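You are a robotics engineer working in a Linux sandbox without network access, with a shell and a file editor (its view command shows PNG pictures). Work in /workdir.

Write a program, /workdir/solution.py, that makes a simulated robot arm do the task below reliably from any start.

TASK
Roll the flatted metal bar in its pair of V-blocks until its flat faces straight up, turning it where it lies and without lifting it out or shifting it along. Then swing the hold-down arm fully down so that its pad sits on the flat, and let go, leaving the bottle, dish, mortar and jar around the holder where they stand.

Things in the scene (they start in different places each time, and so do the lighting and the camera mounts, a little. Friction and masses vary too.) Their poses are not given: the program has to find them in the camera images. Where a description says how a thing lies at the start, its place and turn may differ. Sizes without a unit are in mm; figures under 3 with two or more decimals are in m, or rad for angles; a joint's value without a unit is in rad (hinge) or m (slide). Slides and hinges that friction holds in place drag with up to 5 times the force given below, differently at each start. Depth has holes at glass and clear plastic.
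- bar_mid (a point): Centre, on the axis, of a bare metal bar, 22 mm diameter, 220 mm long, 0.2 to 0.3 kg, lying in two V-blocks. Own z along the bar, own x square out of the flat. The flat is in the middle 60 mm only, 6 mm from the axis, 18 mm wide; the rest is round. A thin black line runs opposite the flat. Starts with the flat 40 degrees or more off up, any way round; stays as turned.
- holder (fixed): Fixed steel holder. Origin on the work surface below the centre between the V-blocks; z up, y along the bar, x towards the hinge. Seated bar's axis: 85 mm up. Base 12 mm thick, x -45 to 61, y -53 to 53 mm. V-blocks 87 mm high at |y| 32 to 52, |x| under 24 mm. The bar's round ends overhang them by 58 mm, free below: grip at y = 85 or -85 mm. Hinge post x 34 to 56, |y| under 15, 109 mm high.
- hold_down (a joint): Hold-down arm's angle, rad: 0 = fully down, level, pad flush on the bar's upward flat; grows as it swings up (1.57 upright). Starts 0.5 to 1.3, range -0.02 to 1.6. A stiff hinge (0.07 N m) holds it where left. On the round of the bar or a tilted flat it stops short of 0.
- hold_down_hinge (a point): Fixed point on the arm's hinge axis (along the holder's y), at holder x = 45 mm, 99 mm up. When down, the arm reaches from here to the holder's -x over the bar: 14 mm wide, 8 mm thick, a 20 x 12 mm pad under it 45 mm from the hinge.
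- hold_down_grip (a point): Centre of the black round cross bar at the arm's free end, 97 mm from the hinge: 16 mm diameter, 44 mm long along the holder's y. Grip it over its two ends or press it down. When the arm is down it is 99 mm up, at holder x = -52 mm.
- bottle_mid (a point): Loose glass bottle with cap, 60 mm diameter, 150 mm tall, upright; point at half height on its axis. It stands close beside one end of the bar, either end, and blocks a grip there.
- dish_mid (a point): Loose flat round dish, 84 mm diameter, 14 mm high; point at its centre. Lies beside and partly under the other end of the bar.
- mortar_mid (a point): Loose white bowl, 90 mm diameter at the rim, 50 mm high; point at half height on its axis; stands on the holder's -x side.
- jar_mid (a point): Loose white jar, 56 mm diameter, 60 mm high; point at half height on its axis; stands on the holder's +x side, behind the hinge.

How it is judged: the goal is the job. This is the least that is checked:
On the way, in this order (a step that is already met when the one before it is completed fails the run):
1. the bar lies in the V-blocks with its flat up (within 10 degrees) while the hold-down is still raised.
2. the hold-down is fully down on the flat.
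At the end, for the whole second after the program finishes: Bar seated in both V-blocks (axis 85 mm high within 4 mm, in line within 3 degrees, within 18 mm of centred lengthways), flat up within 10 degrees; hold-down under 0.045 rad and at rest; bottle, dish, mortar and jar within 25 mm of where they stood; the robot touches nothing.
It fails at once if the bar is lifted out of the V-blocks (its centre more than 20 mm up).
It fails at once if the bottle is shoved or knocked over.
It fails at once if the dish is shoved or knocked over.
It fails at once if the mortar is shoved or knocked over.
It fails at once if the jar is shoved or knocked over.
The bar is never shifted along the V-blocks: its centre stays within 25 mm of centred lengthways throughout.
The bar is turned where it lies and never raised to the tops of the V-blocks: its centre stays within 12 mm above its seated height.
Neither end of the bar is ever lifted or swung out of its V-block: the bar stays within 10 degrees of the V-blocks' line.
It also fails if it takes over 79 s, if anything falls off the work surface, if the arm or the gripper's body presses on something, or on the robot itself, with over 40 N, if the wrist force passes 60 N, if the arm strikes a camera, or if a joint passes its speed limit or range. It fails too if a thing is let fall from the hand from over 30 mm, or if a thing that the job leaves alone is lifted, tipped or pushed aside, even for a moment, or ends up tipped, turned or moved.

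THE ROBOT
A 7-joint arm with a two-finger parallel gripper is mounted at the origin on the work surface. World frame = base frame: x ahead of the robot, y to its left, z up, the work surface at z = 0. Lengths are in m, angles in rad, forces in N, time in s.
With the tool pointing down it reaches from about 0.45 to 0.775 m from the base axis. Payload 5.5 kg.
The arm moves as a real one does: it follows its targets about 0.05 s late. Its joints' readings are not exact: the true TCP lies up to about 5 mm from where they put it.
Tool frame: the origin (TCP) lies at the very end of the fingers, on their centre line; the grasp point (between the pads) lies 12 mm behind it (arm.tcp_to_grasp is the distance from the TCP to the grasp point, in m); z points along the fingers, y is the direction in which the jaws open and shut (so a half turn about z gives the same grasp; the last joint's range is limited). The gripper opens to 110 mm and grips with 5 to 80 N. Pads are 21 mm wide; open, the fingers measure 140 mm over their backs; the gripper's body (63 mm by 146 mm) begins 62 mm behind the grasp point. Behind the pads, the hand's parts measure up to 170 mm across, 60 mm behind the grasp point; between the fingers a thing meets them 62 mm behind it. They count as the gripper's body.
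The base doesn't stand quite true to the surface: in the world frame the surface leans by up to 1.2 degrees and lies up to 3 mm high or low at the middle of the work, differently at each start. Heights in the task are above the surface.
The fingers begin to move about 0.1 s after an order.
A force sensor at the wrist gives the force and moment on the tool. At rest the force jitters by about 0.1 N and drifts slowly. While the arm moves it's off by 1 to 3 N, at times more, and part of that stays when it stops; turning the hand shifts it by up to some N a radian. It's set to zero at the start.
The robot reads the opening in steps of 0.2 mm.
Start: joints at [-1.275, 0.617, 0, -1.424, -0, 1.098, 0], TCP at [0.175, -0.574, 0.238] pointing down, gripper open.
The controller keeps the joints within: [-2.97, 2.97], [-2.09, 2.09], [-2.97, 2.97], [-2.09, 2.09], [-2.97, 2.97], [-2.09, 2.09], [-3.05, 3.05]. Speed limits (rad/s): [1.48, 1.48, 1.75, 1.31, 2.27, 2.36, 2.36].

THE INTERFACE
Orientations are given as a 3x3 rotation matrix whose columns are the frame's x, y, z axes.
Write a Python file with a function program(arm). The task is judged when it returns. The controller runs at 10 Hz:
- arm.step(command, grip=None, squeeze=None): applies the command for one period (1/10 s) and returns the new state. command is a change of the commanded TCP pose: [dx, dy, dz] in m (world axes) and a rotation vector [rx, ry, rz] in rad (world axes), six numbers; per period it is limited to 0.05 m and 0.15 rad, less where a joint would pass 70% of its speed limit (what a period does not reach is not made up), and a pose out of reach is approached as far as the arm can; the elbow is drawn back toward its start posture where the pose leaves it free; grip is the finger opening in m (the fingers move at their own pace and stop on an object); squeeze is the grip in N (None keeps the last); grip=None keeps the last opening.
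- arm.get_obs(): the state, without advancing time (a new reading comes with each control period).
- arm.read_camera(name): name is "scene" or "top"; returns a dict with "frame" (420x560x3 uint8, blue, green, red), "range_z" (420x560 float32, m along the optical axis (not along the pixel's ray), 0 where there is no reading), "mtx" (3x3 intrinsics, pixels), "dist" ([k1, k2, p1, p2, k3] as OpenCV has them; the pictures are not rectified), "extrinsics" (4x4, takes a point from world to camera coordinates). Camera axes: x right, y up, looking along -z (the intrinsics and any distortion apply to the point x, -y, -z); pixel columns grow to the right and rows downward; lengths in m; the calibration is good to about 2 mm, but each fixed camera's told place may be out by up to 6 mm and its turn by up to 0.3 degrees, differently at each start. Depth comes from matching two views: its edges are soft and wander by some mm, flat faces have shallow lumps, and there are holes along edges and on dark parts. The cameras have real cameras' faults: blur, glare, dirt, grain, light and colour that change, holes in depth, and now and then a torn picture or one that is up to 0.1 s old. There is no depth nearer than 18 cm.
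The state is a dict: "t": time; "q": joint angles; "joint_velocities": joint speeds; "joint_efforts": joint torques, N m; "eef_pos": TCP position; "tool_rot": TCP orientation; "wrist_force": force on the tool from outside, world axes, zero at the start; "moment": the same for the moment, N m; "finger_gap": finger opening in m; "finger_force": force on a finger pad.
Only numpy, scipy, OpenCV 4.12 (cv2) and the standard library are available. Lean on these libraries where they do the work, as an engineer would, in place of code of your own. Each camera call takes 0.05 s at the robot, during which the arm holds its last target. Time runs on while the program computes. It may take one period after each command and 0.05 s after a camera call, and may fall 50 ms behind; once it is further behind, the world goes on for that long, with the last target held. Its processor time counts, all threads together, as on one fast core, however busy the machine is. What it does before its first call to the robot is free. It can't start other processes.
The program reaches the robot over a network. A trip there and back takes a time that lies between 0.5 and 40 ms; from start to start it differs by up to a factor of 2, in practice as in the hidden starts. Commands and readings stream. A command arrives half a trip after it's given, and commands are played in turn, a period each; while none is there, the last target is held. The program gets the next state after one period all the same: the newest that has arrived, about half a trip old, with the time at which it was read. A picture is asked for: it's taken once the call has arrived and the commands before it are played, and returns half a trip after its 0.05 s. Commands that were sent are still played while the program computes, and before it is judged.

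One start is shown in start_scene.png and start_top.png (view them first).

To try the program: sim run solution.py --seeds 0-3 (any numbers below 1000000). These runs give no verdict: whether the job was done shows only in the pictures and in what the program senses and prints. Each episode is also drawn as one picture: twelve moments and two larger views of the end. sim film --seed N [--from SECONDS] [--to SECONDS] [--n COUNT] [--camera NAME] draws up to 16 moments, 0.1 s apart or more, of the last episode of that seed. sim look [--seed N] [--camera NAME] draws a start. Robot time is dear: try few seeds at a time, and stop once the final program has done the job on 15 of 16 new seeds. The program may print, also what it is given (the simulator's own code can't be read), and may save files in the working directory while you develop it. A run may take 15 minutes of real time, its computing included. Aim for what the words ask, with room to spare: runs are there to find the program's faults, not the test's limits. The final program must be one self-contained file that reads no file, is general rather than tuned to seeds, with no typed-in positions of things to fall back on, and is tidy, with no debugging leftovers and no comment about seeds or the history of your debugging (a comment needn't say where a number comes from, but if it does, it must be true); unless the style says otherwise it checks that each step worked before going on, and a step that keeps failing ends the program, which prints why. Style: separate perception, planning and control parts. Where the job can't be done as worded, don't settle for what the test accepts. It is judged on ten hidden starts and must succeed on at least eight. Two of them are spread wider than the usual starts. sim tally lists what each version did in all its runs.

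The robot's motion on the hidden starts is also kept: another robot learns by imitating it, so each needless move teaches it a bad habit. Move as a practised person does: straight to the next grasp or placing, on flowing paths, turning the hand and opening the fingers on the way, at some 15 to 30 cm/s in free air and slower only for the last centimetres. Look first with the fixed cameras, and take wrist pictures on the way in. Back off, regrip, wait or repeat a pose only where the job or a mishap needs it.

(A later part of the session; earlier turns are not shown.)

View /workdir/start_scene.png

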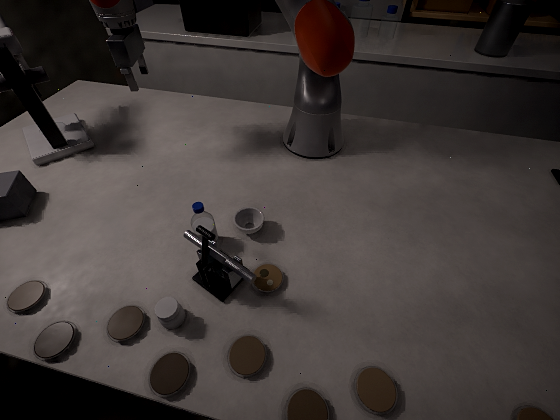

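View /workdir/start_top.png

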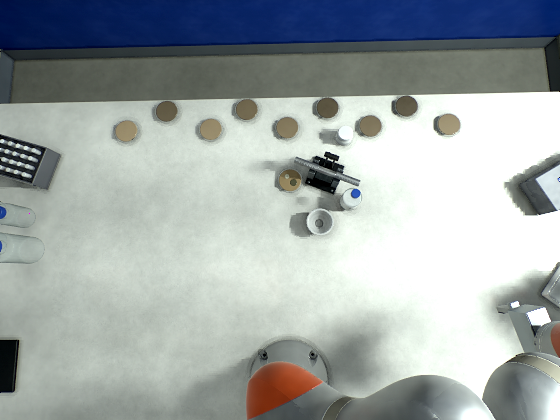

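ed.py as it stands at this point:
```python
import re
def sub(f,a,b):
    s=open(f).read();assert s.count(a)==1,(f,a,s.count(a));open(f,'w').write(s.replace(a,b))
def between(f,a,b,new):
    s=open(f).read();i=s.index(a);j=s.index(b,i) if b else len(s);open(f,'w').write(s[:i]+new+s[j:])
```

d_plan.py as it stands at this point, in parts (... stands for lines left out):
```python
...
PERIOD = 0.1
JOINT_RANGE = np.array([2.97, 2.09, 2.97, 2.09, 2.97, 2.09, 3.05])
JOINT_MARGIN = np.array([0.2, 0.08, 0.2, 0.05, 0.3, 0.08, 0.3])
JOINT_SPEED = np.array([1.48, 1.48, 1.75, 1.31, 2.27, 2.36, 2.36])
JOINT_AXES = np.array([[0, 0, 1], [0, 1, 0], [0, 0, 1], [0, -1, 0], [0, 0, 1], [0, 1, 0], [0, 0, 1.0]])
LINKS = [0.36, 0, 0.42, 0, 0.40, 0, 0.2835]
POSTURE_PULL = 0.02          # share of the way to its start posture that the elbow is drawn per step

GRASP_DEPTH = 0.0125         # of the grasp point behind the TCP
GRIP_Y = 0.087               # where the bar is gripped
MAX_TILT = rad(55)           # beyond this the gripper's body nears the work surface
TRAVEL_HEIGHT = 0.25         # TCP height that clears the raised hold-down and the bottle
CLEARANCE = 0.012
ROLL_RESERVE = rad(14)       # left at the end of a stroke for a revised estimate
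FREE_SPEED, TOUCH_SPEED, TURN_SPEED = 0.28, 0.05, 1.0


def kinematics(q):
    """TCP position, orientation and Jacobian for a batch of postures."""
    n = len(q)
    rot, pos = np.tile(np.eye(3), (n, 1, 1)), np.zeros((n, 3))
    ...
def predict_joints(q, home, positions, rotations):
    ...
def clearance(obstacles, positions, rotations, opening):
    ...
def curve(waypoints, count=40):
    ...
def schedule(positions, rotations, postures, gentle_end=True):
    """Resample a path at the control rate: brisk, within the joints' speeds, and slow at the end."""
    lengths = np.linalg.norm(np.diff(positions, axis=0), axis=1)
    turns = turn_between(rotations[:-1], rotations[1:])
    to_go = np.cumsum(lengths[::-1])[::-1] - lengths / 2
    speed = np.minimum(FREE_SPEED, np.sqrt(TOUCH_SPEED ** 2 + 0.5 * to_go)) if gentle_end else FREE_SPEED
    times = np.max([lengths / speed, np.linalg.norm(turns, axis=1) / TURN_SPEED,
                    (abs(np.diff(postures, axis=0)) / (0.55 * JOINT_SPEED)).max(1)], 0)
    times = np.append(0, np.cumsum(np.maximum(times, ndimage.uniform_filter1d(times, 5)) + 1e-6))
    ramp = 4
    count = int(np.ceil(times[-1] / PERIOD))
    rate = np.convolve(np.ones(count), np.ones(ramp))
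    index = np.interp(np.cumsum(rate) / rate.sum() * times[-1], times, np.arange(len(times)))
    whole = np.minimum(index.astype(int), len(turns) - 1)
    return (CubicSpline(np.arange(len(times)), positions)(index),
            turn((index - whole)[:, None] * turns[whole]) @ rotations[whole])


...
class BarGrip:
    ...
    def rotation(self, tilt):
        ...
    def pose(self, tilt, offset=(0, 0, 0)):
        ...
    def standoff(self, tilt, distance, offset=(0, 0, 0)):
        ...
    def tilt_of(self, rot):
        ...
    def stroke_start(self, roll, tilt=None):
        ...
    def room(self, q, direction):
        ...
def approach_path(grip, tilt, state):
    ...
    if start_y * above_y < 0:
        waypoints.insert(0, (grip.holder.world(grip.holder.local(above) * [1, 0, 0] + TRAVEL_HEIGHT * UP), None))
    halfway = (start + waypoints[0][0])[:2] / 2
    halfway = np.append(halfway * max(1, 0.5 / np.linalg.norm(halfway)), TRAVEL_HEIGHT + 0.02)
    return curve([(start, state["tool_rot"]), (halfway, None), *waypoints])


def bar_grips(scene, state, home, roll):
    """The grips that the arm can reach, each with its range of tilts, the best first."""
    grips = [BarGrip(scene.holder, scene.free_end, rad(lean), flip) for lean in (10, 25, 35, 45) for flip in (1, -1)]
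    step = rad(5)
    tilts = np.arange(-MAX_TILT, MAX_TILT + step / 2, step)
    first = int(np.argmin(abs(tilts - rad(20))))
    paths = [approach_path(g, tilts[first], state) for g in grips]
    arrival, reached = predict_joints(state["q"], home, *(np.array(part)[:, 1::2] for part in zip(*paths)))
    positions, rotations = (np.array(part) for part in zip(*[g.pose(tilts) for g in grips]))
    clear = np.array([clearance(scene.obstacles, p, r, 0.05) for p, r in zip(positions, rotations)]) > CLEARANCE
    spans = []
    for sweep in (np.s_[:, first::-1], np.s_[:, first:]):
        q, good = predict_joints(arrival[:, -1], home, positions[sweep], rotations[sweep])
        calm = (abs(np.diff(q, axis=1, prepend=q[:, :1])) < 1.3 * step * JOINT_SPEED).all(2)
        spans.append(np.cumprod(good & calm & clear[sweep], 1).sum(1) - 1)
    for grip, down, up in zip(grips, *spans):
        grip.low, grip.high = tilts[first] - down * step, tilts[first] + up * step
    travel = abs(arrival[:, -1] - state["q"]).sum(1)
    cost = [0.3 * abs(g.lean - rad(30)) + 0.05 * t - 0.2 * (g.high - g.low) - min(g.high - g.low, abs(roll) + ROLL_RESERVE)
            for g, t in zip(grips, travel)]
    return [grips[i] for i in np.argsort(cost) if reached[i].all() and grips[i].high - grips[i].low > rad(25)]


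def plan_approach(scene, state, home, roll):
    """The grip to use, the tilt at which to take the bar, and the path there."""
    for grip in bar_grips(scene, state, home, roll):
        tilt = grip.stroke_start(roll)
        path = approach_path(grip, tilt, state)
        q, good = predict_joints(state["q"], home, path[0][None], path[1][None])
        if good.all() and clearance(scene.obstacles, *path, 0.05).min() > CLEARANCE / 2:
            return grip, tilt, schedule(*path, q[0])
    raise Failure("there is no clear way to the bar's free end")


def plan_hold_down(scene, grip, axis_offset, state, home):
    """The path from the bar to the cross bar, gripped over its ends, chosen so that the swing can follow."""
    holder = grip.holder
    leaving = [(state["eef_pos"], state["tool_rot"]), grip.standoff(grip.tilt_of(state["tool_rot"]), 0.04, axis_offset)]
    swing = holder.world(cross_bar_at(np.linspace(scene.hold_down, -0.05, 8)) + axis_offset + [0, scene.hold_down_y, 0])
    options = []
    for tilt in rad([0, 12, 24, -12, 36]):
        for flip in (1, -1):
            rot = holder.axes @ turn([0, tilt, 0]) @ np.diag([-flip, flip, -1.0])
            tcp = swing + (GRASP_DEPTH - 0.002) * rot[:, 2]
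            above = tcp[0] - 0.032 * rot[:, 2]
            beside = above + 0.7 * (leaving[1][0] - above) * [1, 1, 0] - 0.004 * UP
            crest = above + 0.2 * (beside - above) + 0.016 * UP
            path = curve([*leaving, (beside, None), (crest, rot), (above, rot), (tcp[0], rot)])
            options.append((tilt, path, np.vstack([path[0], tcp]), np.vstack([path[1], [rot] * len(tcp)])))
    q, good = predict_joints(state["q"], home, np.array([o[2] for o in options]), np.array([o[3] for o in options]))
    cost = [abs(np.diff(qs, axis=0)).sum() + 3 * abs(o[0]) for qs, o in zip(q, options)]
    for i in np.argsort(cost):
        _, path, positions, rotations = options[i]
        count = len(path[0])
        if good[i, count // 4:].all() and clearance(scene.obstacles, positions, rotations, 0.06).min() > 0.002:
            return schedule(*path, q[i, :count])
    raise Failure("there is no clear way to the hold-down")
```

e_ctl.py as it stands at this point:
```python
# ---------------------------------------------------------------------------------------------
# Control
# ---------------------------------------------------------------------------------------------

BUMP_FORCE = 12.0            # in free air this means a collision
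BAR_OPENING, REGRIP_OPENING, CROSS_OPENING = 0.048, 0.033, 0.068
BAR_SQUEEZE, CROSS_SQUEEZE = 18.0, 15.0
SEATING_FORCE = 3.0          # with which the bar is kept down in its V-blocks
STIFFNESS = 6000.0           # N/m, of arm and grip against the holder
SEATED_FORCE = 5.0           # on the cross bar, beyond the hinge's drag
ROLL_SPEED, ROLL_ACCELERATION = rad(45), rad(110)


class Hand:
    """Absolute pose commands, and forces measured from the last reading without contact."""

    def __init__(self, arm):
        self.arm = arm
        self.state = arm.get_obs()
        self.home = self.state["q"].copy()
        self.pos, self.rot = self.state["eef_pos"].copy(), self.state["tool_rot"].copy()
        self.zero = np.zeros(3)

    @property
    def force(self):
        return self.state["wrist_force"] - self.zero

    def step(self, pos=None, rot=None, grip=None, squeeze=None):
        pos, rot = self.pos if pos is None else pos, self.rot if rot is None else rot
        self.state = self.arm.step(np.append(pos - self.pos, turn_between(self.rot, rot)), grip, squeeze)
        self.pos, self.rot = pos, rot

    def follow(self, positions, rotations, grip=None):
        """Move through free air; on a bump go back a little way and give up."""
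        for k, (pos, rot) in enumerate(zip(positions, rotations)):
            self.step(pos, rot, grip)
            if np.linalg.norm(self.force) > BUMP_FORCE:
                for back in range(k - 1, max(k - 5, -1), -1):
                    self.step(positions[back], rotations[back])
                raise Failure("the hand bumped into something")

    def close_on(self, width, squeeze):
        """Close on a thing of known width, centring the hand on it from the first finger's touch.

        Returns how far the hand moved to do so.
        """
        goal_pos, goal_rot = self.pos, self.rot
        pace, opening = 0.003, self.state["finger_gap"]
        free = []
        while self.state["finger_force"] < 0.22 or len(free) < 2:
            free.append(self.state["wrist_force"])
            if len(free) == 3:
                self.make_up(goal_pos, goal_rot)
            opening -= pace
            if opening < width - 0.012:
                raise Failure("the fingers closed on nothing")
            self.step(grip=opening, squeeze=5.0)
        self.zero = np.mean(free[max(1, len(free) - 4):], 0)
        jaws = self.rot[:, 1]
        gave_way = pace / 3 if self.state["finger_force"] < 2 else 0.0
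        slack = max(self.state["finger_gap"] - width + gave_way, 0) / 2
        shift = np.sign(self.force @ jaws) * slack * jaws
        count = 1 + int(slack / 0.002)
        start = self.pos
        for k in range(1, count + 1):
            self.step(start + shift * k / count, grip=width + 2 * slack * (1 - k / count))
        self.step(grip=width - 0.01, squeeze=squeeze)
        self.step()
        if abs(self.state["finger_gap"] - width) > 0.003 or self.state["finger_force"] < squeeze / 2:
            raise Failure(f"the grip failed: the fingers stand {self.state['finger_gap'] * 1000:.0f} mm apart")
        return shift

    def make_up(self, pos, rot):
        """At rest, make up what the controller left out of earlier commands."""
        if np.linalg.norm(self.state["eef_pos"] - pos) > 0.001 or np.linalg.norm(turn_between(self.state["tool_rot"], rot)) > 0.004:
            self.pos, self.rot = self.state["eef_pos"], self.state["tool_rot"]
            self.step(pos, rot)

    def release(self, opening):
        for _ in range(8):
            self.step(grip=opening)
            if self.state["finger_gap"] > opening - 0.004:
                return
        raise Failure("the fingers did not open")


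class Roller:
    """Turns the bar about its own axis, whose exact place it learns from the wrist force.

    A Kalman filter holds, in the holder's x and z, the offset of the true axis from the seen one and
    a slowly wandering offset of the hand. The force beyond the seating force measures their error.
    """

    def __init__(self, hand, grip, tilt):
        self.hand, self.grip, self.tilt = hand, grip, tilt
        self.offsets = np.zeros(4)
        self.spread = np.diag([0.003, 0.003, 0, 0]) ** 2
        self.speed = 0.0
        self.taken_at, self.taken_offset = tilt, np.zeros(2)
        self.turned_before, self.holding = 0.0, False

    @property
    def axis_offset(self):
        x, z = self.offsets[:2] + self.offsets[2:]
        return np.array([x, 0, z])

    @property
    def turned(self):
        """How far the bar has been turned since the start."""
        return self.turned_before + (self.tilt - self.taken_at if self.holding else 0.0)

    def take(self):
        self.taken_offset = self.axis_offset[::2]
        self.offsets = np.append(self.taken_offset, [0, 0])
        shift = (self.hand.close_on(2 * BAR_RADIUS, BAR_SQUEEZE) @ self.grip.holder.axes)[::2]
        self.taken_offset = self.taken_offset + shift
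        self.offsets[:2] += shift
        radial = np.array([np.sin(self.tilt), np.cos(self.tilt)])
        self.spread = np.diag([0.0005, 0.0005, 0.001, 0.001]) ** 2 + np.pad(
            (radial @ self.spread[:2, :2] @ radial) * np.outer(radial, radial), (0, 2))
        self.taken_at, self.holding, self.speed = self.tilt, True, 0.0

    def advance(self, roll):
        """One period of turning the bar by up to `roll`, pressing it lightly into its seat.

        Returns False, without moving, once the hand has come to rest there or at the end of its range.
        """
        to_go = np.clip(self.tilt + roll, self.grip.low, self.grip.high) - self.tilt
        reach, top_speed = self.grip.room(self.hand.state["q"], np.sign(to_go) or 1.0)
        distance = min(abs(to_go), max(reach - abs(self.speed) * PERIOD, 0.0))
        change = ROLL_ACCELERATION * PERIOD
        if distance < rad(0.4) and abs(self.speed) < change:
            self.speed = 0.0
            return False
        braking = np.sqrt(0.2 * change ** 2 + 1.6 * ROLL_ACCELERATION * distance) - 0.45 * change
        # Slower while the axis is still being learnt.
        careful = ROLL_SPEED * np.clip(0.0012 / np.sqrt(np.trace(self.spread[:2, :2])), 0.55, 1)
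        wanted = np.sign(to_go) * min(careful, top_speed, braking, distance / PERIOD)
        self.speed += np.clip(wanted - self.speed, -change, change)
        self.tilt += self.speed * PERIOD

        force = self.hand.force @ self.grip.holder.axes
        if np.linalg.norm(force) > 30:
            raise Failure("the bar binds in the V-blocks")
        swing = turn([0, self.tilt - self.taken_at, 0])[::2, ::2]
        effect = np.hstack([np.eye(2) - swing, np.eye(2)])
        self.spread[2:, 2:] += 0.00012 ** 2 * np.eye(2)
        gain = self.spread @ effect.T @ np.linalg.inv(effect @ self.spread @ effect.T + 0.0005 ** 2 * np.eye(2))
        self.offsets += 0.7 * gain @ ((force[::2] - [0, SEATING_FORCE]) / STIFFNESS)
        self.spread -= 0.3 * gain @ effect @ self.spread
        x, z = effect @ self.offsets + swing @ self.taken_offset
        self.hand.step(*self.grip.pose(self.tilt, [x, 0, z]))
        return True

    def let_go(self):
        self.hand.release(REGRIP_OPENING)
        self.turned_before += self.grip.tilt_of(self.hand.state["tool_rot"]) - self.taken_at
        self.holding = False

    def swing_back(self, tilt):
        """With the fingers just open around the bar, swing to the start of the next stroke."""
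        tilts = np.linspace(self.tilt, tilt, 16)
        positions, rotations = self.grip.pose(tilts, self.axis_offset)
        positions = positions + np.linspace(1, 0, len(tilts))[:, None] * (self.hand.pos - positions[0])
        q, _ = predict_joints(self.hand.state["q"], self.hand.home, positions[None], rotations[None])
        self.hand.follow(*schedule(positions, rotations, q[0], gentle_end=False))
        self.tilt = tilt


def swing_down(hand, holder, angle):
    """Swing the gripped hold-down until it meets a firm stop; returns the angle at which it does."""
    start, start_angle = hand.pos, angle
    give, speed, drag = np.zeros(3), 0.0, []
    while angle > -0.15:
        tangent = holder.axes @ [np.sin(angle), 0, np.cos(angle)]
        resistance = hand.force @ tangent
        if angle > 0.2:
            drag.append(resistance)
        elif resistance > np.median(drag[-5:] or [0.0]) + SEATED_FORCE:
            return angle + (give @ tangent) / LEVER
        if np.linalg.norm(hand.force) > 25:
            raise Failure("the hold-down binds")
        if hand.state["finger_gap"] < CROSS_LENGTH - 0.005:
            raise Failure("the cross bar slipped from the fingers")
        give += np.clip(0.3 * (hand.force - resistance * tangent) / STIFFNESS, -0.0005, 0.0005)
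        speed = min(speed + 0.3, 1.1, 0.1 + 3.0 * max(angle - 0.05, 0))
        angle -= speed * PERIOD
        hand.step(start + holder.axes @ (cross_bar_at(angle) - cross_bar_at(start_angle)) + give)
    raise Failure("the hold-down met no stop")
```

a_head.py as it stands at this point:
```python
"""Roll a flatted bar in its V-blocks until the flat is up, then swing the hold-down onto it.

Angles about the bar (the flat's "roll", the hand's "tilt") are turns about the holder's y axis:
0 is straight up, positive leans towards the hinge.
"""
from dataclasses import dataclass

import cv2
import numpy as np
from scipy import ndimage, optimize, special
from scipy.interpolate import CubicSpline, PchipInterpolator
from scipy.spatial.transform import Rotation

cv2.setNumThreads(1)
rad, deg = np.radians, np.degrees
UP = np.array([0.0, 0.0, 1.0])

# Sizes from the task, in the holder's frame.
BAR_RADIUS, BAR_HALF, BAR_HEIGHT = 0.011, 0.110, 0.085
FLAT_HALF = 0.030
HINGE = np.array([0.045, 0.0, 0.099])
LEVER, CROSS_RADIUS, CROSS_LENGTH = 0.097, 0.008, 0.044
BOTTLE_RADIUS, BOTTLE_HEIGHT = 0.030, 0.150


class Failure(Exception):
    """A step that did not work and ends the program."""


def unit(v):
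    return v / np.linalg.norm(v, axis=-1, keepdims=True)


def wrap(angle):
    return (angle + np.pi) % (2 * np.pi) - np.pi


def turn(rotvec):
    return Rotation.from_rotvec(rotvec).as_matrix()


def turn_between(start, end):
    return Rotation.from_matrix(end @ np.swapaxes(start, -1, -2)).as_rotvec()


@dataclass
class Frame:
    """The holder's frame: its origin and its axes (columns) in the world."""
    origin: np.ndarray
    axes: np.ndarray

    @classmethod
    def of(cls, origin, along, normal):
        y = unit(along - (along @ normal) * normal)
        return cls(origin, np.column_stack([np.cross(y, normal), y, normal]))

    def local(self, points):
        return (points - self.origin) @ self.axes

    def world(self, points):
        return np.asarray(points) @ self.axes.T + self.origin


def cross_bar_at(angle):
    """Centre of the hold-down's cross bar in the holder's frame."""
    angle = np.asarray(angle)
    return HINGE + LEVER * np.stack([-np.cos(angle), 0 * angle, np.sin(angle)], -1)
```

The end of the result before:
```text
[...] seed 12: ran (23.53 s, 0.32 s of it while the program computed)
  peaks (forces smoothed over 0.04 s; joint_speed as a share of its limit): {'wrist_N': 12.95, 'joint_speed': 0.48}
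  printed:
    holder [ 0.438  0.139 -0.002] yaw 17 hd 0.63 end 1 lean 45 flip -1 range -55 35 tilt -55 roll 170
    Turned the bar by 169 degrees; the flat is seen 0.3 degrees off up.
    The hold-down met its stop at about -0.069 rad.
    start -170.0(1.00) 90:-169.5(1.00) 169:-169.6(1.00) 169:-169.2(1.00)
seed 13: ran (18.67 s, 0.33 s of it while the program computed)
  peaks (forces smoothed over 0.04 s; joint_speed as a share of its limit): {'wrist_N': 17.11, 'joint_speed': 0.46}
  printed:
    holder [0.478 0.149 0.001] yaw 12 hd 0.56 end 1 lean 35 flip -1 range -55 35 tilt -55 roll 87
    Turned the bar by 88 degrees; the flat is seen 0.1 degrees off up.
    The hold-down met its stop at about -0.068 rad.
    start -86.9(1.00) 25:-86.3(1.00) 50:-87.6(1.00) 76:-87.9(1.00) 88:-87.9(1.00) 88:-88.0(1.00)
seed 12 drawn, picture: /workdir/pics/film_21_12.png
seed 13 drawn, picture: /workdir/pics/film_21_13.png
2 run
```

```bash
cd /workdir; cat > lg2.py <<'E'
exec(open('common.py').read())
D,V,S=load(sys.argv[1]);a,b=map(int,sys.argv[2:4])
for o in D['log'][a:b or None]:print('%.2f'%o['t'],S.holder.local(o['eef_pos']-.0105*o['tool_rot'][:,2])*1e3,o['wrist_force']@S.holder.axes,'%.4f %.1f'%(o['finger_gap'],o['finger_force']),'v %.0f w %.0f'%(np.linalg.norm(o['cmd'][:3])*1e3,deg(np.linalg.norm(o['cmd'][3:]))*10))
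E
python3 lg2.py data/g0.478_0.149.pkl 0 0
```

View /workdir/pics/film_21_13.png

```text
0.74 [-140.5  -769.02  247.79] [-0.18 -0.28 -0.18] 0.1105 0.0 v 5 w 14
0.84 [-136.05 -762.88  248.21] [ 0.7  -0.37  0.24] 0.0845 0.0 v 10 w 29
0.94 [-128.63 -752.6   248.88] [-0.3  -1.2   0.24] 0.0540 0.0 v 15 w 43
1.04 [-118.08 -737.94  249.82] [0.7  0.06 0.43] 0.0488 0.0 v 20 w 57
1.14 [-105.86 -720.7   250.95] [1.27 0.42 0.37] 0.0480 0.0 v 21 w 57
1.24 [ -93.69 -703.16  252.12] [ 0.33  0.35 -0.6 ] 0.0480 0.0 v 21 w 57
1.34 [ -81.59 -685.19  253.33] [-0.59  0.37 -0.17] 0.0480 0.0 v 22 w 57
1.44 [ -69.42 -666.59  254.64] [ 0.57  0.35 -0.35] 0.0480 0.0 v 22 w 57
1.54 [ -57.33 -647.33  256.06] [ 0.52 -0.62  0.18] 0.0480 0.0 v 23 w 57
1.64 [ -45.41 -627.31  257.56] [0.64 0.51 0.12] 0.0480 0.0 v 23 w 57
1.74 [ -33.77 -606.56  259.29] [0.94 0.04 0.61] 0.0480 0.0 v 24 w 57
1.84 [ -22.49 -584.94  261.22] [-0.35 -0.26  1.13] 0.0480 0.0 v 25 w 57
1.94 [ -11.76 -562.34  263.38] [ 0.14 -1.11 -0.  ] 0.0480 0.0 v 25 w 57
2.04 [  -1.76 -538.6   265.82] [ 1.15 -0.08 -0.4 ] 0.0480 0.0 v 26 w 57
2.14 [   7.28 -513.76  268.65] [ 1.65 -0.19 -0.41] 0.0480 0.0 v 27 w 56
2.24 [  15.01 -487.89  271.79] [ 1.28 -0.48  0.  ] 0.0480 0.0 v 27 w 55
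2.34 [  21.17 -461.2   275.36] [ 0.94 -0.27 -0.47] 0.0480 0.0 v 28 w 53
2.44 [  25.4  -434.01  279.28] [ 0.54 -0.37 -0.01] 0.0480 0.0 v 28 w 50
2.54 [  27.67 -406.49  283.56] [0.24 0.41 0.28] 0.0480 0.0 v 28 w 48
2.64 [  28.06 -378.87  288.  ] [ 0.69  0.14 -0.04] 0.0480 0.0 v 28 w 45
2.74 [  26.79 -351.23  292.38] [1.26 0.89 0.34] 0.0480 0.0 v 28 w 42
2.84 [  24.14 -323.71  296.57] [0.67 0.29 0.4 ] 0.0480 0.0 v 28 w 39
2.94 [  20.28 -296.25  300.34] [1.09 0.41 0.42] 0.0480 0.0 v 28 w 37
3.04 [  15.39 -268.91  303.56] [0.33 0.29 0.08] 0.0480 0.0 v 28 w 35
3.14 [   9.66 -241.64  306.12] [-0.73 -0.06  1.14] 0.0480 0.0 v 28 w 32
3.24 [   3.13 -214.51  307.65] [1.12 0.43 0.93] 0.0480 0.0 v 28 w 30
3.34 [  -3.93 -187.48  308.2 ] [ 0.26 -0.02 -0.12] 0.0480 0.0 v 28 w 28
3.44 [ -11.44 -160.56  307.45] [ 0.74 -0.21 -0.29] 0.0480 0.0 v 28 w 27
3.54 [ -19.23 -133.8   305.27] [0.64 0.37 0.29] 0.0480 0.0 v 28 w 25
3.64 [ -27.15 -107.33  301.38] [ 0.84  0.22 -0.61] 0.0480 0.0 v 28 w 23
3.74 [-35.03 -81.21 295.61] [-0.12  1.19  0.91] 0.0480 0.0 v 28 w 21
3.84 [-42.63 -55.68 287.78] [0.14 0.44 0.23] 0.0480 0.0 v 28 w 19
3.94 [-49.84 -30.73 277.66] [-0.34 -0.18  1.06] 0.0480 0.0 v 28 w 17
4.04 [-56.42  -6.73 265.13] [ 0.13 -0.2   0.42] 0.0480 0.0 v 28 w 15
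4.14 [-62.14  16.27 250.2 ] [ 1.32  0.66 -0.11] 0.0480 0.0 v 28 w 13
4.24 [-66.36  37.72 232.86] [0.26 0.67 0.81] 0.0480 0.0 v 28 w 12
4.34 [-68.24  56.85 213.57] [0.43 0.75 0.05] 0.0480 0.0 v 26 w 11
4.44 [-66.78  72.37 193.33] [ 0.74 -0.32  0.91] 0.0480 0.0 v 25 w 9
4.54 [-61.76  83.62 173.23] [0.11 0.37 0.64] 0.0480 0.0 v 23 w 11
4.64 [-53.81  90.71 154.18] [ 0.56  0.95 -0.23] 0.0480 0.0 v 21 w 23
4.74 [-45.06  94.1  138.04] [ 0.1   0.24 -0.82] 0.0480 0.0 v 16 w 29
4.84 [-36.32  95.09 124.94] [-0.26  0.37 -0.32] 0.0480 0.0 v 15 w 29
4.94 [-27.5   94.36 113.73] [ 0.08  0.06 -0.41] 0.0480 0.0 v 13 w 28
5.04 [-19.14  92.6  104.35] [-0.24  0.15 -0.05] 0.0480 0.0 v 12 w 28
5.14 [-11.79  90.38  96.72] [ 0.75  0.35 -0.08] 0.0480 0.0 v 10 w 27
5.24 [-6.09 88.49 90.99] [ 0.1   0.53 -0.23] 0.0480 0.0 v 7 w 20
5.34 [-1.97 87.02 87.03] [0.37 0.11 0.08] 0.0480 0.0 v 5 w 13
5.44 [ 0.46 86.07 84.64] [-0.11  0.53 -0.25] 0.0480 0.0 v 2 w 7
5.54 [ 1.27 85.78 83.91] [ 0.2   0.52 -0.04] 0.0480 0.0 v 0 w 0
5.64 [ 1.31 85.85 84.02] [0.18 0.28 0.18] 0.0454 0.0 v 0 w 0
5.74 [ 1.32 85.84 84.05] [0.19 0.2  0.17] 0.0424 0.0 v 0 w 0
5.84 [ 1.32 85.87 84.07] [0.27 0.33 0.28] 0.0394 0.0 v 0 w 0
5.94 [ 1.32 85.83 84.06] [0.06 0.39 0.12] 0.0365 0.0 v 0 w 0
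6.04 [ 1.31 85.87 84.04] [ 0.38  0.31 -0.03] 0.0334 0.0 v 0 w 0
6.14 [ 1.33 85.85 84.06] [-0.02  0.4   0.01] 0.0304 0.0 v 0 w 0
6.24 [ 1.32 85.84 84.05] [ 0.26  0.35 -0.04] 0.0275 0.0 v 0 w 0
6.34 [ 1.3  85.88 84.01] [-0.04  0.58 -0.36] 0.0245 0.3 v 0 w 0
6.44 [ 0.82 85.87 83.34] [-0.94  0.37  1.73] 0.0219 5.0 v 2 w 0
6.54 [ 0.27 85.87 82.59] [-0.12  0.26 -0.07] 0.0220 0.2 v 0 w 0
6.64 [ 0.29 85.82 82.6 ] [-0.34  0.23 -0.19] 0.0216 18.0 v 0 w 0
6.74 [ 0.18 85.84 82.39] [-1.14  0.17  1.45] 0.0216 18.0 v 0 w 11
6.84 [ 0.04 85.83 82.15] [-1.18  0.62  2.8 ] 0.0216 18.0 v 1 w 22
6.94 [-0.05 85.88 82.11] [-1.23  0.91  2.58] 0.0216 18.0 v 1 w 25
7.04 [-0.14 85.82 82.07] [ 0.09 -0.06  2.6 ] 0.0216 18.0 v 1 w 25
7.14 [-0.24 85.81 81.99] [-0.08  0.65  3.06] 0.0216 18.0 v 0 w 25
7.24 [-0.3  85.81 81.93] [-0.15  0.78  3.51] 0.0216 18.0 v 0 w 25
7.34 [-0.36 85.81 81.91] [0.69 0.23 3.58] 0.0216 18.0 v 0 w 25
7.44 [-0.42 85.77 81.89] [0.57 0.29 3.5 ] 0.0216 18.0 v 0 w 25
7.54 [-0.46 85.78 81.86] [0.47 0.48 3.64] 0.0216 18.0 v 0 w 25
7.64 [-0.51 85.82 81.85] [0.34 0.1  3.06] 0.0216 18.0 v 0 w 25
7.74 [-0.54 85.81 81.83] [0.74 0.5  3.12] 0.0216 18.0 v 0 w 25
7.94 [-0.66 85.86 81.76] [2.23 0.27 3.75] 0.0216 18.0 v 0 w 25
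8.04 [-0.6  85.86 81.79] [0.52 0.36 3.09] 0.0216 18.0 v 0 w 27
8.14 [-0.58 85.83 81.8 ] [0.36 0.41 2.88] 0.0216 18.0 v 0 w 28
8.24 [-0.6  85.82 81.78] [0.14 0.37 2.78] 0.0216 18.0 v 1 w 30
8.34 [-0.66 85.83 81.75] [0.08 0.65 2.65] 0.0216 18.0 v 1 w 32
8.44 [-0.74 85.81 81.72] [0.73 0.76 3.02] 0.0216 18.0 v 1 w 34
8.54 [-0.81 85.81 81.68] [0.14 0.58 2.87] 0.0216 18.0 v 1 w 36
8.64 [-0.87 85.81 81.67] [0.46 0.7  3.14] 0.0216 18.0 v 1 w 38
8.85 [-1.19 86.   81.66] [1.18 0.62 2.03] 0.0216 18.0 v 1 w 41
8.95 [-1.03 85.88 81.65] [-0.97  0.46  2.63] 0.0216 18.0 v 1 w 43
9.05 [-1.14 85.82 81.63] [-0.16  0.68  3.13] 0.0216 18.0 v 1 w 45
9.15 [-1.25 85.82 81.64] [-0.45 -0.1   3.15] 0.0216 18.0 v 1 w 45
9.25 [-1.37 85.82 81.66] [-0.28  0.49  2.79] 0.0216 18.0 v 1 w 45
9.35 [-1.53 85.86 81.69] [-0.45  0.28  2.91] 0.0216 18.0 v 1 w 45
9.55 [-1.77 86.   81.82] [1.25 0.45 1.3 ] 0.0216 18.0 v 1 w 39
9.65 [-1.72 85.84 81.73] [-0.75  0.67  3.39] 0.0216 18.0 v 0 w 31
9.75 [-1.79 85.8  81.73] [-1.14  0.34  4.27] 0.0216 18.0 v 0 w 22
9.85 [-1.87 85.73 81.72] [ 0.07 -0.26  3.98] 0.0216 18.0 v 0 w 13
9.95 [-1.97 85.79 81.76] [0.19 0.23 3.57] 0.0216 18.0 v 0 w 4
10.16 [-1.96 85.78 81.82] [ 0.15 -0.49  2.08] 0.0216 18.0 v 0 w 0
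10.26 [-1.92 85.84 81.72] [ 1.02  0.46 -0.07] 0.0313 0.0 v 0 w 0
10.47 [-0.01 86.68 84.38] [ 0.73  0.02 -0.51] 0.0330 0.0 v 7 w 8
10.57 [ 5.48 89.43 92.69] [ 0.57  0.33 -0.41] 0.0573 0.0 v 14 w 18
10.67 [ 12.72  92.56 107.06] [ 0.71  0.34 -0.93] 0.0667 0.0 v 19 w 27
10.77 [ 16.99  93.38 122.84] [ 1.16  1.21 -0.56] 0.0678 0.0 v 13 w 47
10.87 [ 17.22  91.39 133.48] [1.09 0.09 0.47] 0.0679 0.0 v 8 w 56
10.97 [ 16.12  88.84 140.24] [ 0.89  0.38 -0.14] 0.0679 0.0 v 6 w 56
11.07 [ 14.68  86.28 145.87] [0.63 0.43 0.09] 0.0679 0.0 v 6 w 56
11.17 [ 12.98  83.65 150.91] [ 1.45 -0.1  -0.64] 0.0679 0.0 v 5 w 56
11.27 [ 11.13  80.86 155.54] [1.57 0.11 0.79] 0.0679 0.0 v 5 w 56
11.37 [  9.11  77.97 159.86] [ 1.51 -0.1  -0.07] 0.0679 0.0 v 5 w 56
11.47 [  7.02  75.   163.99] [1.06 0.32 0.21] 0.0679 0.0 v 5 w 56
11.57 [  4.84  71.87 167.97] [ 0.49  0.09 -0.25] 0.0679 0.0 v 5 w 56
11.67 [  2.49  68.66 171.78] [ 1.33 -0.61 -0.64] 0.0679 0.0 v 5 w 56
11.77 [  0.1   65.24 175.5 ] [0.67 0.53 0.  ] 0.0679 0.0 v 5 w 56
11.87 [ -2.42  61.67 179.11] [ 0.83  0.35 -0.43] 0.0679 0.0 v 5 w 56
11.97 [ -5.02  57.93 182.63] [ 1.28 -0.34 -0.33] 0.0679 0.0 v 5 w 56
12.07 [ -7.74  53.94 186.03] [ 0.59 -0.44 -0.21] 0.0679 0.0 v 6 w 56
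12.17 [-10.63  49.74 189.28] [1.22 0.23 0.21] 0.0679 0.0 v 6 w 56
12.27 [-13.69  45.12 192.31] [ 0.57 -0.57 -0.02] 0.0679 0.0 v 6 w 56
12.37 [-17.07  40.05 194.99] [ 0.58  0.03 -0.09] 0.0679 0.0 v 7 w 56
12.47 [-20.98  34.1  197.11] [0.8  0.45 0.43] 0.0679 0.0 v 8 w 56
12.57 [-25.96  26.34 197.78] [ 0.78  0.19 -0.34] 0.0679 0.0 v 10 w 50
12.67 [-32.12  16.39 193.71] [ 0.19 -0.13  0.65] 0.0679 0.0 v 15 w 10
12.77 [-37.23   7.87 183.79] [ 0.36 -0.05  0.04] 0.0679 0.0 v 14 w 0
12.87 [-39.52   4.06 172.14] [ 0.71 -0.11  0.59] 0.0679 0.0 v 11 w 0
12.97 [-39.66   3.75 162.2 ] [ 0.29  0.28 -0.03] 0.0679 0.0 v 9 w 0
13.07 [-39.33   4.45 155.07] [ 0.42 -0.57  0.21] 0.0679 0.0 v 6 w 0
13.17 [-38.96   5.06 150.89] [ 0.28 -0.42 -0.06] 0.0679 0.0 v 3 w 0
13.27 [-38.71   5.41 148.71] [ 0.04 -0.23  0.18] 0.0679 0.0 v 2 w 0
13.37 [-38.65   5.55 147.99] [ 0.25 -0.2   0.17] 0.0679 0.0 v 0 w 0
13.47 [-38.62   5.57 148.07] [ 0.28 -0.22  0.08] 0.0654 0.0 v 0 w 0
13.57 [-38.6    5.57 148.08] [ 0.42 -0.28 -0.  ] 0.0623 0.0 v 0 w 0
13.67 [-38.61   5.55 148.06] [ 0.47 -0.22  0.14] 0.0594 0.0 v 0 w 0
13.77 [-38.62   5.55 148.07] [ 0.4  -0.18  0.2 ] 0.0564 0.0 v 0 w 0
13.87 [-38.6    5.52 148.05] [ 0.53 -0.08  0.09] 0.0534 0.0 v 0 w 0
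13.97 [-38.6    5.57 148.07] [ 0.42 -0.23  0.16] 0.0503 0.0 v 0 w 0
14.07 [-38.69   5.12 147.99] [ 0.51 -9.2   0.65] 0.0474 4.4 v 0 w 0
14.17 [-38.72   4.08 147.93] [ 0.46 -9.26  0.42] 0.0453 4.7 v 2 w 0
14.27 [-38.7    3.41 147.96] [ 0.35 -6.66 -0.73] 0.0442 3.2 v 0 w 0
14.37 [-38.7    3.37 147.97] [ 0.23 -8.09  0.23] 0.0438 15.0 v 0 w 0
14.47 [-39.48   3.28 146.73] [-1.8  -5.61  3.71] 0.0438 15.0 v 3 w 0
14.57 [-41.8    3.15 142.95] [-2.47 -2.56  4.39] 0.0438 15.0 v 6 w 0
14.67 [-45.11   3.02 136.44] [-2.59 -2.39  3.95] 0.0438 15.0 v 9 w 0
14.77 [-48.8    2.94 127.51] [-3.63 -1.23  4.09] 0.0438 15.0 v 10 w 0
14.87 [-51.56   2.89 119.06] [-3.22 -0.48  2.81] 0.0438 15.0 v 7 w 0
14.97 [-52.92   2.88 113.13] [-2.01 -0.21  2.42] 0.0438 15.0 v 5 w 0
15.07 [-53.73   2.87 108.9 ] [-2.31 -0.5   2.39] 0.0438 15.0 v 4 w 0
15.17 [-54.17   2.88 105.94] [-2.33  0.02  2.63] 0.0438 15.0 v 3 w 0
15.27 [-54.47   2.87 103.86] [-1.59 -0.15  2.33] 0.0438 15.0 v 2 w 0
15.37 [-54.62   2.86 102.42] [-0.9  -0.44  2.2 ] 0.0438 15.0 v 1 w 0
15.47 [-54.74   2.86 101.34] [-0.69 -0.64  2.34] 0.0438 15.0 v 1 w 0
15.57 [-54.81   2.86 100.4 ] [-0.96 -0.45  2.23] 0.0438 15.0 v 1 w 0
15.67 [-54.9    2.86  99.44] [-0.83 -0.22  2.19] 0.0438 15.0 v 1 w 0
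15.77 [-54.99   2.86  98.47] [-0.7  -0.01  2.16] 0.0438 15.0 v 1 w 0
15.87 [-55.04   2.86  97.5 ] [-0.87 -0.19  2.1 ] 0.0438 15.0 v 1 w 0
15.97 [-55.12   2.87  96.53] [-0.88  0.08  1.98] 0.0438 15.0 v 1 w 0
16.07 [-55.16   2.84  95.56] [-0.71 -0.22  2.18] 0.0438 15.0 v 1 w 0
16.17 [-55.14   2.81  94.59] [-0.24 -0.96  1.98] 0.0438 15.0 v 1 w 0
16.27 [-55.21   2.82  93.61] [-0.76 -0.57  2.33] 0.0438 15.0 v 1 w 0
16.37 [-55.23   2.83  92.65] [-1.23 -0.02  3.31] 0.0438 15.0 v 1 w 0
16.47 [-55.21   2.85  91.72] [-1.53 -0.26  6.53] 0.0438 15.0 v 1 w 0
16.57 [-55.16   2.82  90.84] [-2.7  -1.72 14.53] 0.0438 15.0 v 1 w 0
16.67 [-55.18   2.89  90.45] [-3.53 -1.64 17.4 ] 0.0438 15.0 v 0 w 0
16.77 [-55.21   2.77  90.24] [ 0.37 -0.31  0.06] 0.0556 0.0 v 0 w 0
16.87 [-55.36   2.74  93.16] [ 0.41  0.18 -0.54] 0.0578 0.0 v 6 w 0
16.97 [-55.34   2.72 102.06] [ 0.75 -0.35 -0.28] 0.0579 0.0 v 12 w 0
17.07 [-55.3    2.74 116.83] [ 0.03  0.4  -0.53] 0.0581 0.0 v 17 w 0
17.17 [-55.18   2.85 134.49] [ 0.34 -0.12  0.14] 0.0581 0.0 v 18 w 0
17.27 [-55.09   2.87 149.08] [0.15 0.41 0.49] 0.0581 0.0 v 12 w 0
17.37 [-55.12   2.87 157.67] [ 0.58 -0.04 -0.31] 0.0581 0.0 v 6 w 0
```

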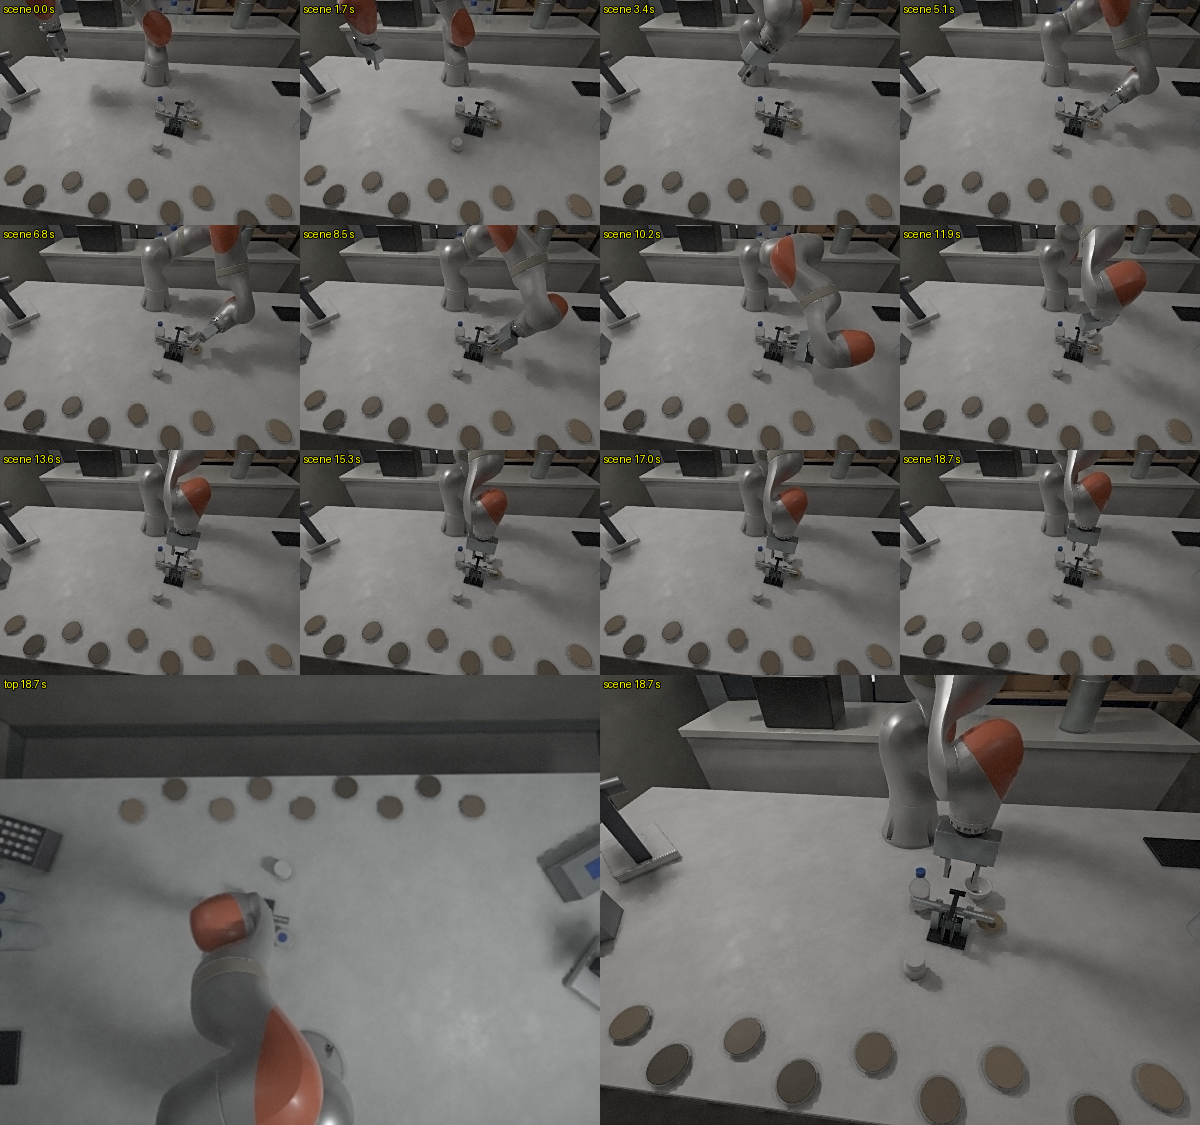

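```bash
cd /workdir; python3 - <<'E'
from ed import *
sub('d_plan.py','0.28, 0.05, 1.0','0.28, 0.05, 1.3')
sub('d_plan.py','/ (0.55 * JOINT_SPEED)).max(1)','/ (0.58 * JOINT_SPEED)).max(1)')
f='e_ctl.py'
sub(f,'+ gave_way, 0) / 2\n','+ gave_way, 0) / 2 + 0.5 * abs(self.force @ jaws) / STIFFNESS\n')
sub(f,'18.0, 15.0','18.0, 22.0');sub(f,'SEATED_FORCE = 5.0','SEATED_FORCE = 4.0')
sub(f,'0.1 + 3.0 * max(angle - 0.05, 0)','0.11 + 3.5 * max(angle - 0.02, 0)')
E
cat > t5.py <<'E'
exec(open('common.py').read())
d=pickle.load(open('data/c1.pkl','rb'));V=[View(n,d[n][:3]) for n in ('top','scene')];S0=survey(V);o=d['obs'];L=S0.holder.local(S0.obstacles);L=L[np.hypot(*L[:,:2].T)<.23]
rng=np.random.default_rng(0);out=[]
def hd_gap(S,P,R,op):
    a=S.hold_down;pts=[cross_bar_at(a)+[dx,y,dz] for y in np.linspace(-.022,.022,7) for dx,dz in ((.008,0),(-.008,0),(0,.008),(0,-.008))]+[HINGE+(cross_bar_at(a)-HINGE)*k for k in np.linspace(0,1,8)]
    pts+=[[x,y,.087] for x in(-.024,0,.024) for y in (-.052,-.032,.032,.052)]
    W=S.holder.world(np.array(pts));g=[]
    for p,r in zip(P,R):
        q=(W-p)@r;q[:,1]=abs(q[:,1]);g.append(min(box_distance(q,[0,op/2+.008,-.037],[.011,.008,.037]).min(),box_distance(q,[0,0,-.112],[.032,.08,.04]).min()))
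    return min(g)
for k in range(300):
    x,y,yaw=rng.uniform(.41,.66),rng.uniform(-.28,.28),rng.uniform(-45,45);e=rng.choice([-1,1]);roll=rng.choice([-1,1])*rad(rng.uniform(40,180))
    H=Frame.of(np.array([x,y,0]),np.array([np.sin(rad(yaw)),np.cos(rad(yaw)),0]),UP);S=Scene(H,rng.uniform(.5,1.3),0,e,H.world(L*[1,e,1]));tag='%.2f %.2f r%.2f yaw %.0f e %d roll %.0f hd %.2f'%(x,y,np.hypot(x,y),yaw,e,deg(roll),S.hold_down)
    try:
        g,t,p=plan_approach(S,o,o['q'],roll);q,ok=predict_joints(o['q'],o['q'],p[0][None],p[1][None]);en=np.clip(t+roll,g.low,g.high)
        q2,ok2=predict_joints(q[0,-1],o['q'],*[z[None] for z in g.pose(np.linspace(t,en,20))]);P,R=g.pose(en)
        h=plan_hold_down(S,g,np.zeros(3),dict(eef_pos=P,tool_rot=R,q=q2[0,-1]),o['q']);a,b=hd_gap(S,*p,.048),hd_gap(S,h[0][2:],h[1][2:],.068)
        out.append((deg(g.high-g.low),len(p[0]),len(h[0]),a*1e3,b*1e3))
        if min(a,b)<.007 or g.high-g.low<rad(45):print(tag,np.array(out[-1]),deg(g.lean))
    except Failure as ex:print(tag,ex)
print(np.percentile(out,[0,10,50,90,100],axis=0))
E
export OMP_NUM_THREADS=1 OPENBLAS_NUM_THREADS=1; python3 t5.py
```

```text
0.43 0.19 r0.47 yaw 26 e -1 roll -163 hd 0.55 [40.   39.   23.   24.97  9.79] 10.0
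0.51 -0.17 r0.54 yaw -37 e 1 roll 82 hd 1.04 there is no clear way to the bar's free end
0.64 0.26 r0.69 yaw -44 e -1 roll 177 hd 1.27 there is no clear way to the bar's free end
0.45 0.26 r0.52 yaw 35 e -1 roll 107 hd 0.69 there is no clear way to the bar's free end
0.63 0.17 r0.65 yaw 15 e 1 roll 170 hd 1.10 there is no clear way to the bar's free end
0.63 -0.14 r0.64 yaw -32 e -1 roll 140 hd 0.63 there is no clear way to the bar's free end
0.45 -0.06 r0.46 yaw -39 e 1 roll 52 hd 0.82 there is no clear way to the bar's free end
0.59 0.16 r0.61 yaw 27 e 1 roll -152 hd 0.68 there is no clear way to the bar's free end
0.41 -0.01 r0.41 yaw -29 e 1 roll 166 hd 1.27 [35.   40.   24.   19.77  9.82] 25.0
0.41 0.12 r0.43 yaw 16 e -1 roll 136 hd 0.97 [40.   39.   23.   22.67  9.81] 10.0
0.62 0.22 r0.66 yaw -38 e -1 roll -81 hd 0.82 there is no clear way to the bar's free end
0.65 -0.26 r0.70 yaw -39 e -1 roll -133 hd 0.68 there is no clear way to the bar's free end
0.59 0.04 r0.59 yaw 43 e 1 roll -178 hd 0.83 there is no clear way to the bar's free end
0.42 0.27 r0.50 yaw 29 e -1 roll -159 hd 0.71 [40.   41.   23.   24.97  9.75] 10.0
0.66 0.23 r0.70 yaw -19 e -1 roll 53 hd 1.23 there is no clear way to the bar's free end
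0.60 -0.24 r0.65 yaw -11 e -1 roll -120 hd 1.02 there is no clear way to the bar's free end
0.46 -0.02 r0.46 yaw 44 e -1 roll -92 hd 0.77 [40.   33.   23.   24.97  9.72] 10.0
0.64 -0.27 r0.69 yaw 9 e -1 roll -162 hd 1.27 there is no clear way to the bar's free end
0.52 0.16 r0.55 yaw 38 e -1 roll 153 hd 0.76 [35.   38.   26.   18.99  9.88] 35.0
0.64 -0.19 r0.67 yaw -22 e -1 roll 145 hd 0.54 there is no clear way to the bar's free end
0.65 -0.19 r0.68 yaw -37 e -1 roll -130 hd 0.72 there is no clear way to the bar's free end
0.61 -0.28 r0.67 yaw 11 e -1 roll 55 hd 0.97 there is no clear way to the bar's free end
0.42 -0.16 r0.45 yaw -38 e 1 roll -57 hd 0.80 there is no clear way to the bar's free end
0.42 0.14 r0.44 yaw 26 e -1 roll 45 hd 1.15 [35.   38.   24.   22.38  9.7 ] 10.0
0.64 0.22 r0.67 yaw 34 e 1 roll -97 hd 0.91 there is no clear way to the bar's free end
0.66 0.12 r0.67 yaw -14 e -1 roll 140 hd 0.77 there is no clear way to the bar's free end
0.61 -0.23 r0.66 yaw 33 e 1 roll 106 hd 0.94 there is no clear way to the bar's free end
0.61 -0.24 r0.65 yaw -16 e -1 roll -166 hd 1.02 there is no clear way to the bar's free end
0.66 0.26 r0.70 yaw -45 e -1 roll -135 hd 0.67 there is no clear way to the bar's free end
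0.66 -0.25 r0.70 yaw 30 e 1 roll -113 hd 1.27 there is no clear way to the bar's free end
0.64 -0.28 r0.69 yaw 43 e 1 roll -72 hd 1.09 there is no clear way to the bar's free end
0.60 0.26 r0.65 yaw 31 e 1 roll 106 hd 1.09 there is no clear way to the bar's free end
0.53 -0.22 r0.57 yaw -42 e -1 roll -157 hd 0.88 there is no clear way to the bar's free end
0.46 0.22 r0.50 yaw 36 e -1 roll 164 hd 0.74 there is no clear way to the bar's free end
0.65 0.27 r0.70 yaw 9 e 1 roll 90 hd 0.72 there is no clear way to the bar's free end
0.63 -0.15 r0.65 yaw -1 e -1 roll -73 hd 0.99 there is no clear way to the bar's free end
0.56 -0.07 r0.56 yaw -44 e 1 roll -78 hd 1.30 [60.   43.   23.   24.97  6.11] 10.0
[[ 35.    23.    23.    18.41   6.11]
 [ 55.    30.    23.    19.77   9.7 ]
 [ 80.    40.    24.    23.24   9.78]
 [110.    47.    26.    24.97   9.88]
 [110.    52.    29.    25.31  10.  ]]
```

```bash
cd /workdir; python3 - <<'E'
from ed import *
between('d_plan.py','def bar_grips','def plan_hold_down','''def bar_grips(scene, state, home, roll):
    """The grips that the arm can reach, the best first, each with a tilt it can arrive at and its range from there."""
    step = rad(5)
    tilts = np.arange(-MAX_TILT, MAX_TILT + step / 2, step)
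    grips = [BarGrip(scene.holder, scene.free_end, rad(lean), flip) for lean in (0, 12, 25, 35, 45) for flip in (1, -1)]
    positions, rotations = (np.array(part) for part in zip(*[g.pose(tilts) for g in grips]))
    clear = np.array([clearance(scene.obstacles, p, r, BAR_OPENING) for p, r in zip(positions, rotations)]) > CLEARANCE
    found = []
    for first in np.searchsorted(tilts, rad([20, -10, 40]) - step / 2):
        paths = [approach_path(g, tilts[first], state) for g in grips]
        arrival, reached = predict_joints(state["q"], home, *(np.array(part)[:, 1::2] for part in zip(*paths)))
        spans = []
        for sweep in (np.s_[:, first::-1], np.s_[:, first:]):
            q, good = predict_joints(arrival[:, -1], home, positions[sweep], rotations[sweep])
            calm = (abs(np.diff(q, axis=1, prepend=q[:, :1])) < 1.3 * step * JOINT_SPEED).all(2)
            spans.append(step * (np.cumprod(good & calm & clear[sweep], 1).sum(1) - 1))
        travel = abs(arrival[:, -1] - state["q"]).sum(1)
        for grip, ok, down, up, way in zip(grips, reached.all(1), *spans, travel):
            if ok and down + up > rad(22):
                cost = 0.3 * abs(grip.lean - rad(30)) + 0.05 * way - 0.2 * (down + up) - min(down + up, abs(roll) + ROLL_RESERVE)
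                found.append((cost, replace(grip, low=tilts[first] - down, high=tilts[first] + up), tilts[first]))
    return [entry[1:] for entry in sorted(found, key=lambda entry: entry[0])]


def plan_approach(scene, state, home, roll):
    """The grip to use, the tilt at which to take the bar, and the path there."""
    for grip, easy_tilt in bar_grips(scene, state, home, roll):
        best = grip.stroke_start(roll)
        tilts = best + np.sign(easy_tilt - best) * np.minimum(rad([0, 5, 10, 20, 180]), abs(easy_tilt - best))
        paths = [approach_path(grip, tilt, state) for tilt in tilts]
        q, good = predict_joints(state["q"], home, *(np.array(part) for part in zip(*paths)))
        for tilt, path, postures, ok in zip(tilts, paths, q, good.all(1)):
            if ok and clearance(scene.obstacles, *path, BAR_OPENING).min() > CLEARANCE / 2:
                return grip, tilt, schedule(*path, postures)
    raise Failure("there is no clear way to the bar's free end")


''')
sub('a_head.py','import dataclass','import dataclass, replace')
sub('e_ctl.py','BAR_OPENING, REGRIP_OPENING, CROSS_OPENING = 0.048, 0.033, 0.068\n','')
sub('d_plan.py','MAX_TILT =','BAR_OPENING, REGRIP_OPENING, CROSS_OPENING = 0.048, 0.033, 0.068\nMAX_TILT =')
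E
export OMP_NUM_THREADS=1 OPENBLAS_NUM_THREADS=1; time python3 t5.py
```

```text
0.43 0.19 r0.47 yaw 26 e -1 roll -163 hd 0.55 [45.   39.   23.   26.19  9.75] 0.0
0.60 0.01 r0.60 yaw 39 e -1 roll -158 hd 0.55 [75.   36.   23.   26.19  5.59] 0.0
0.41 -0.01 r0.41 yaw -29 e 1 roll 166 hd 1.27 [40.   40.   24.   21.95  9.72] 12.000000000000002
0.43 0.05 r0.43 yaw 21 e -1 roll 122 hd 0.60 [45.   37.   25.   18.83  9.92] 35.0
0.60 -0.04 r0.60 yaw 43 e -1 roll -157 hd 0.51 [75.   34.   23.   26.19  5.79] 0.0
0.43 0.09 r0.44 yaw 19 e -1 roll -70 hd 0.83 [45.   37.   23.   24.81  9.71] 12.000000000000002
0.46 -0.02 r0.46 yaw 44 e -1 roll -92 hd 0.77 [45.   33.   23.   26.19  9.01] 0.0
0.42 -0.16 r0.45 yaw -38 e 1 roll -57 hd 0.80 [35.   36.   23.   26.19  9.7 ] 0.0
0.55 -0.26 r0.61 yaw -26 e 1 roll -113 hd 0.60 [75.   37.   23.   26.19  6.18] 0.0
0.42 0.14 r0.44 yaw 26 e -1 roll 45 hd 1.15 [40.   38.   24.   24.    9.66] 0.0
0.41 0.15 r0.44 yaw 11 e -1 roll 170 hd 0.84 [40.   40.   25.   18.83  9.85] 35.0
[[ 35.    23.    23.    18.42   5.59]
 [ 60.    30.    23.    19.14   9.68]
 [ 85.    40.    24.    23.37   9.78]
 [110.    48.    26.    25.43   9.87]
 [110.    52.    34.    26.19   9.96]]

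real	0m45.153s
user	0m44.941s
sys	0m0.083s
```

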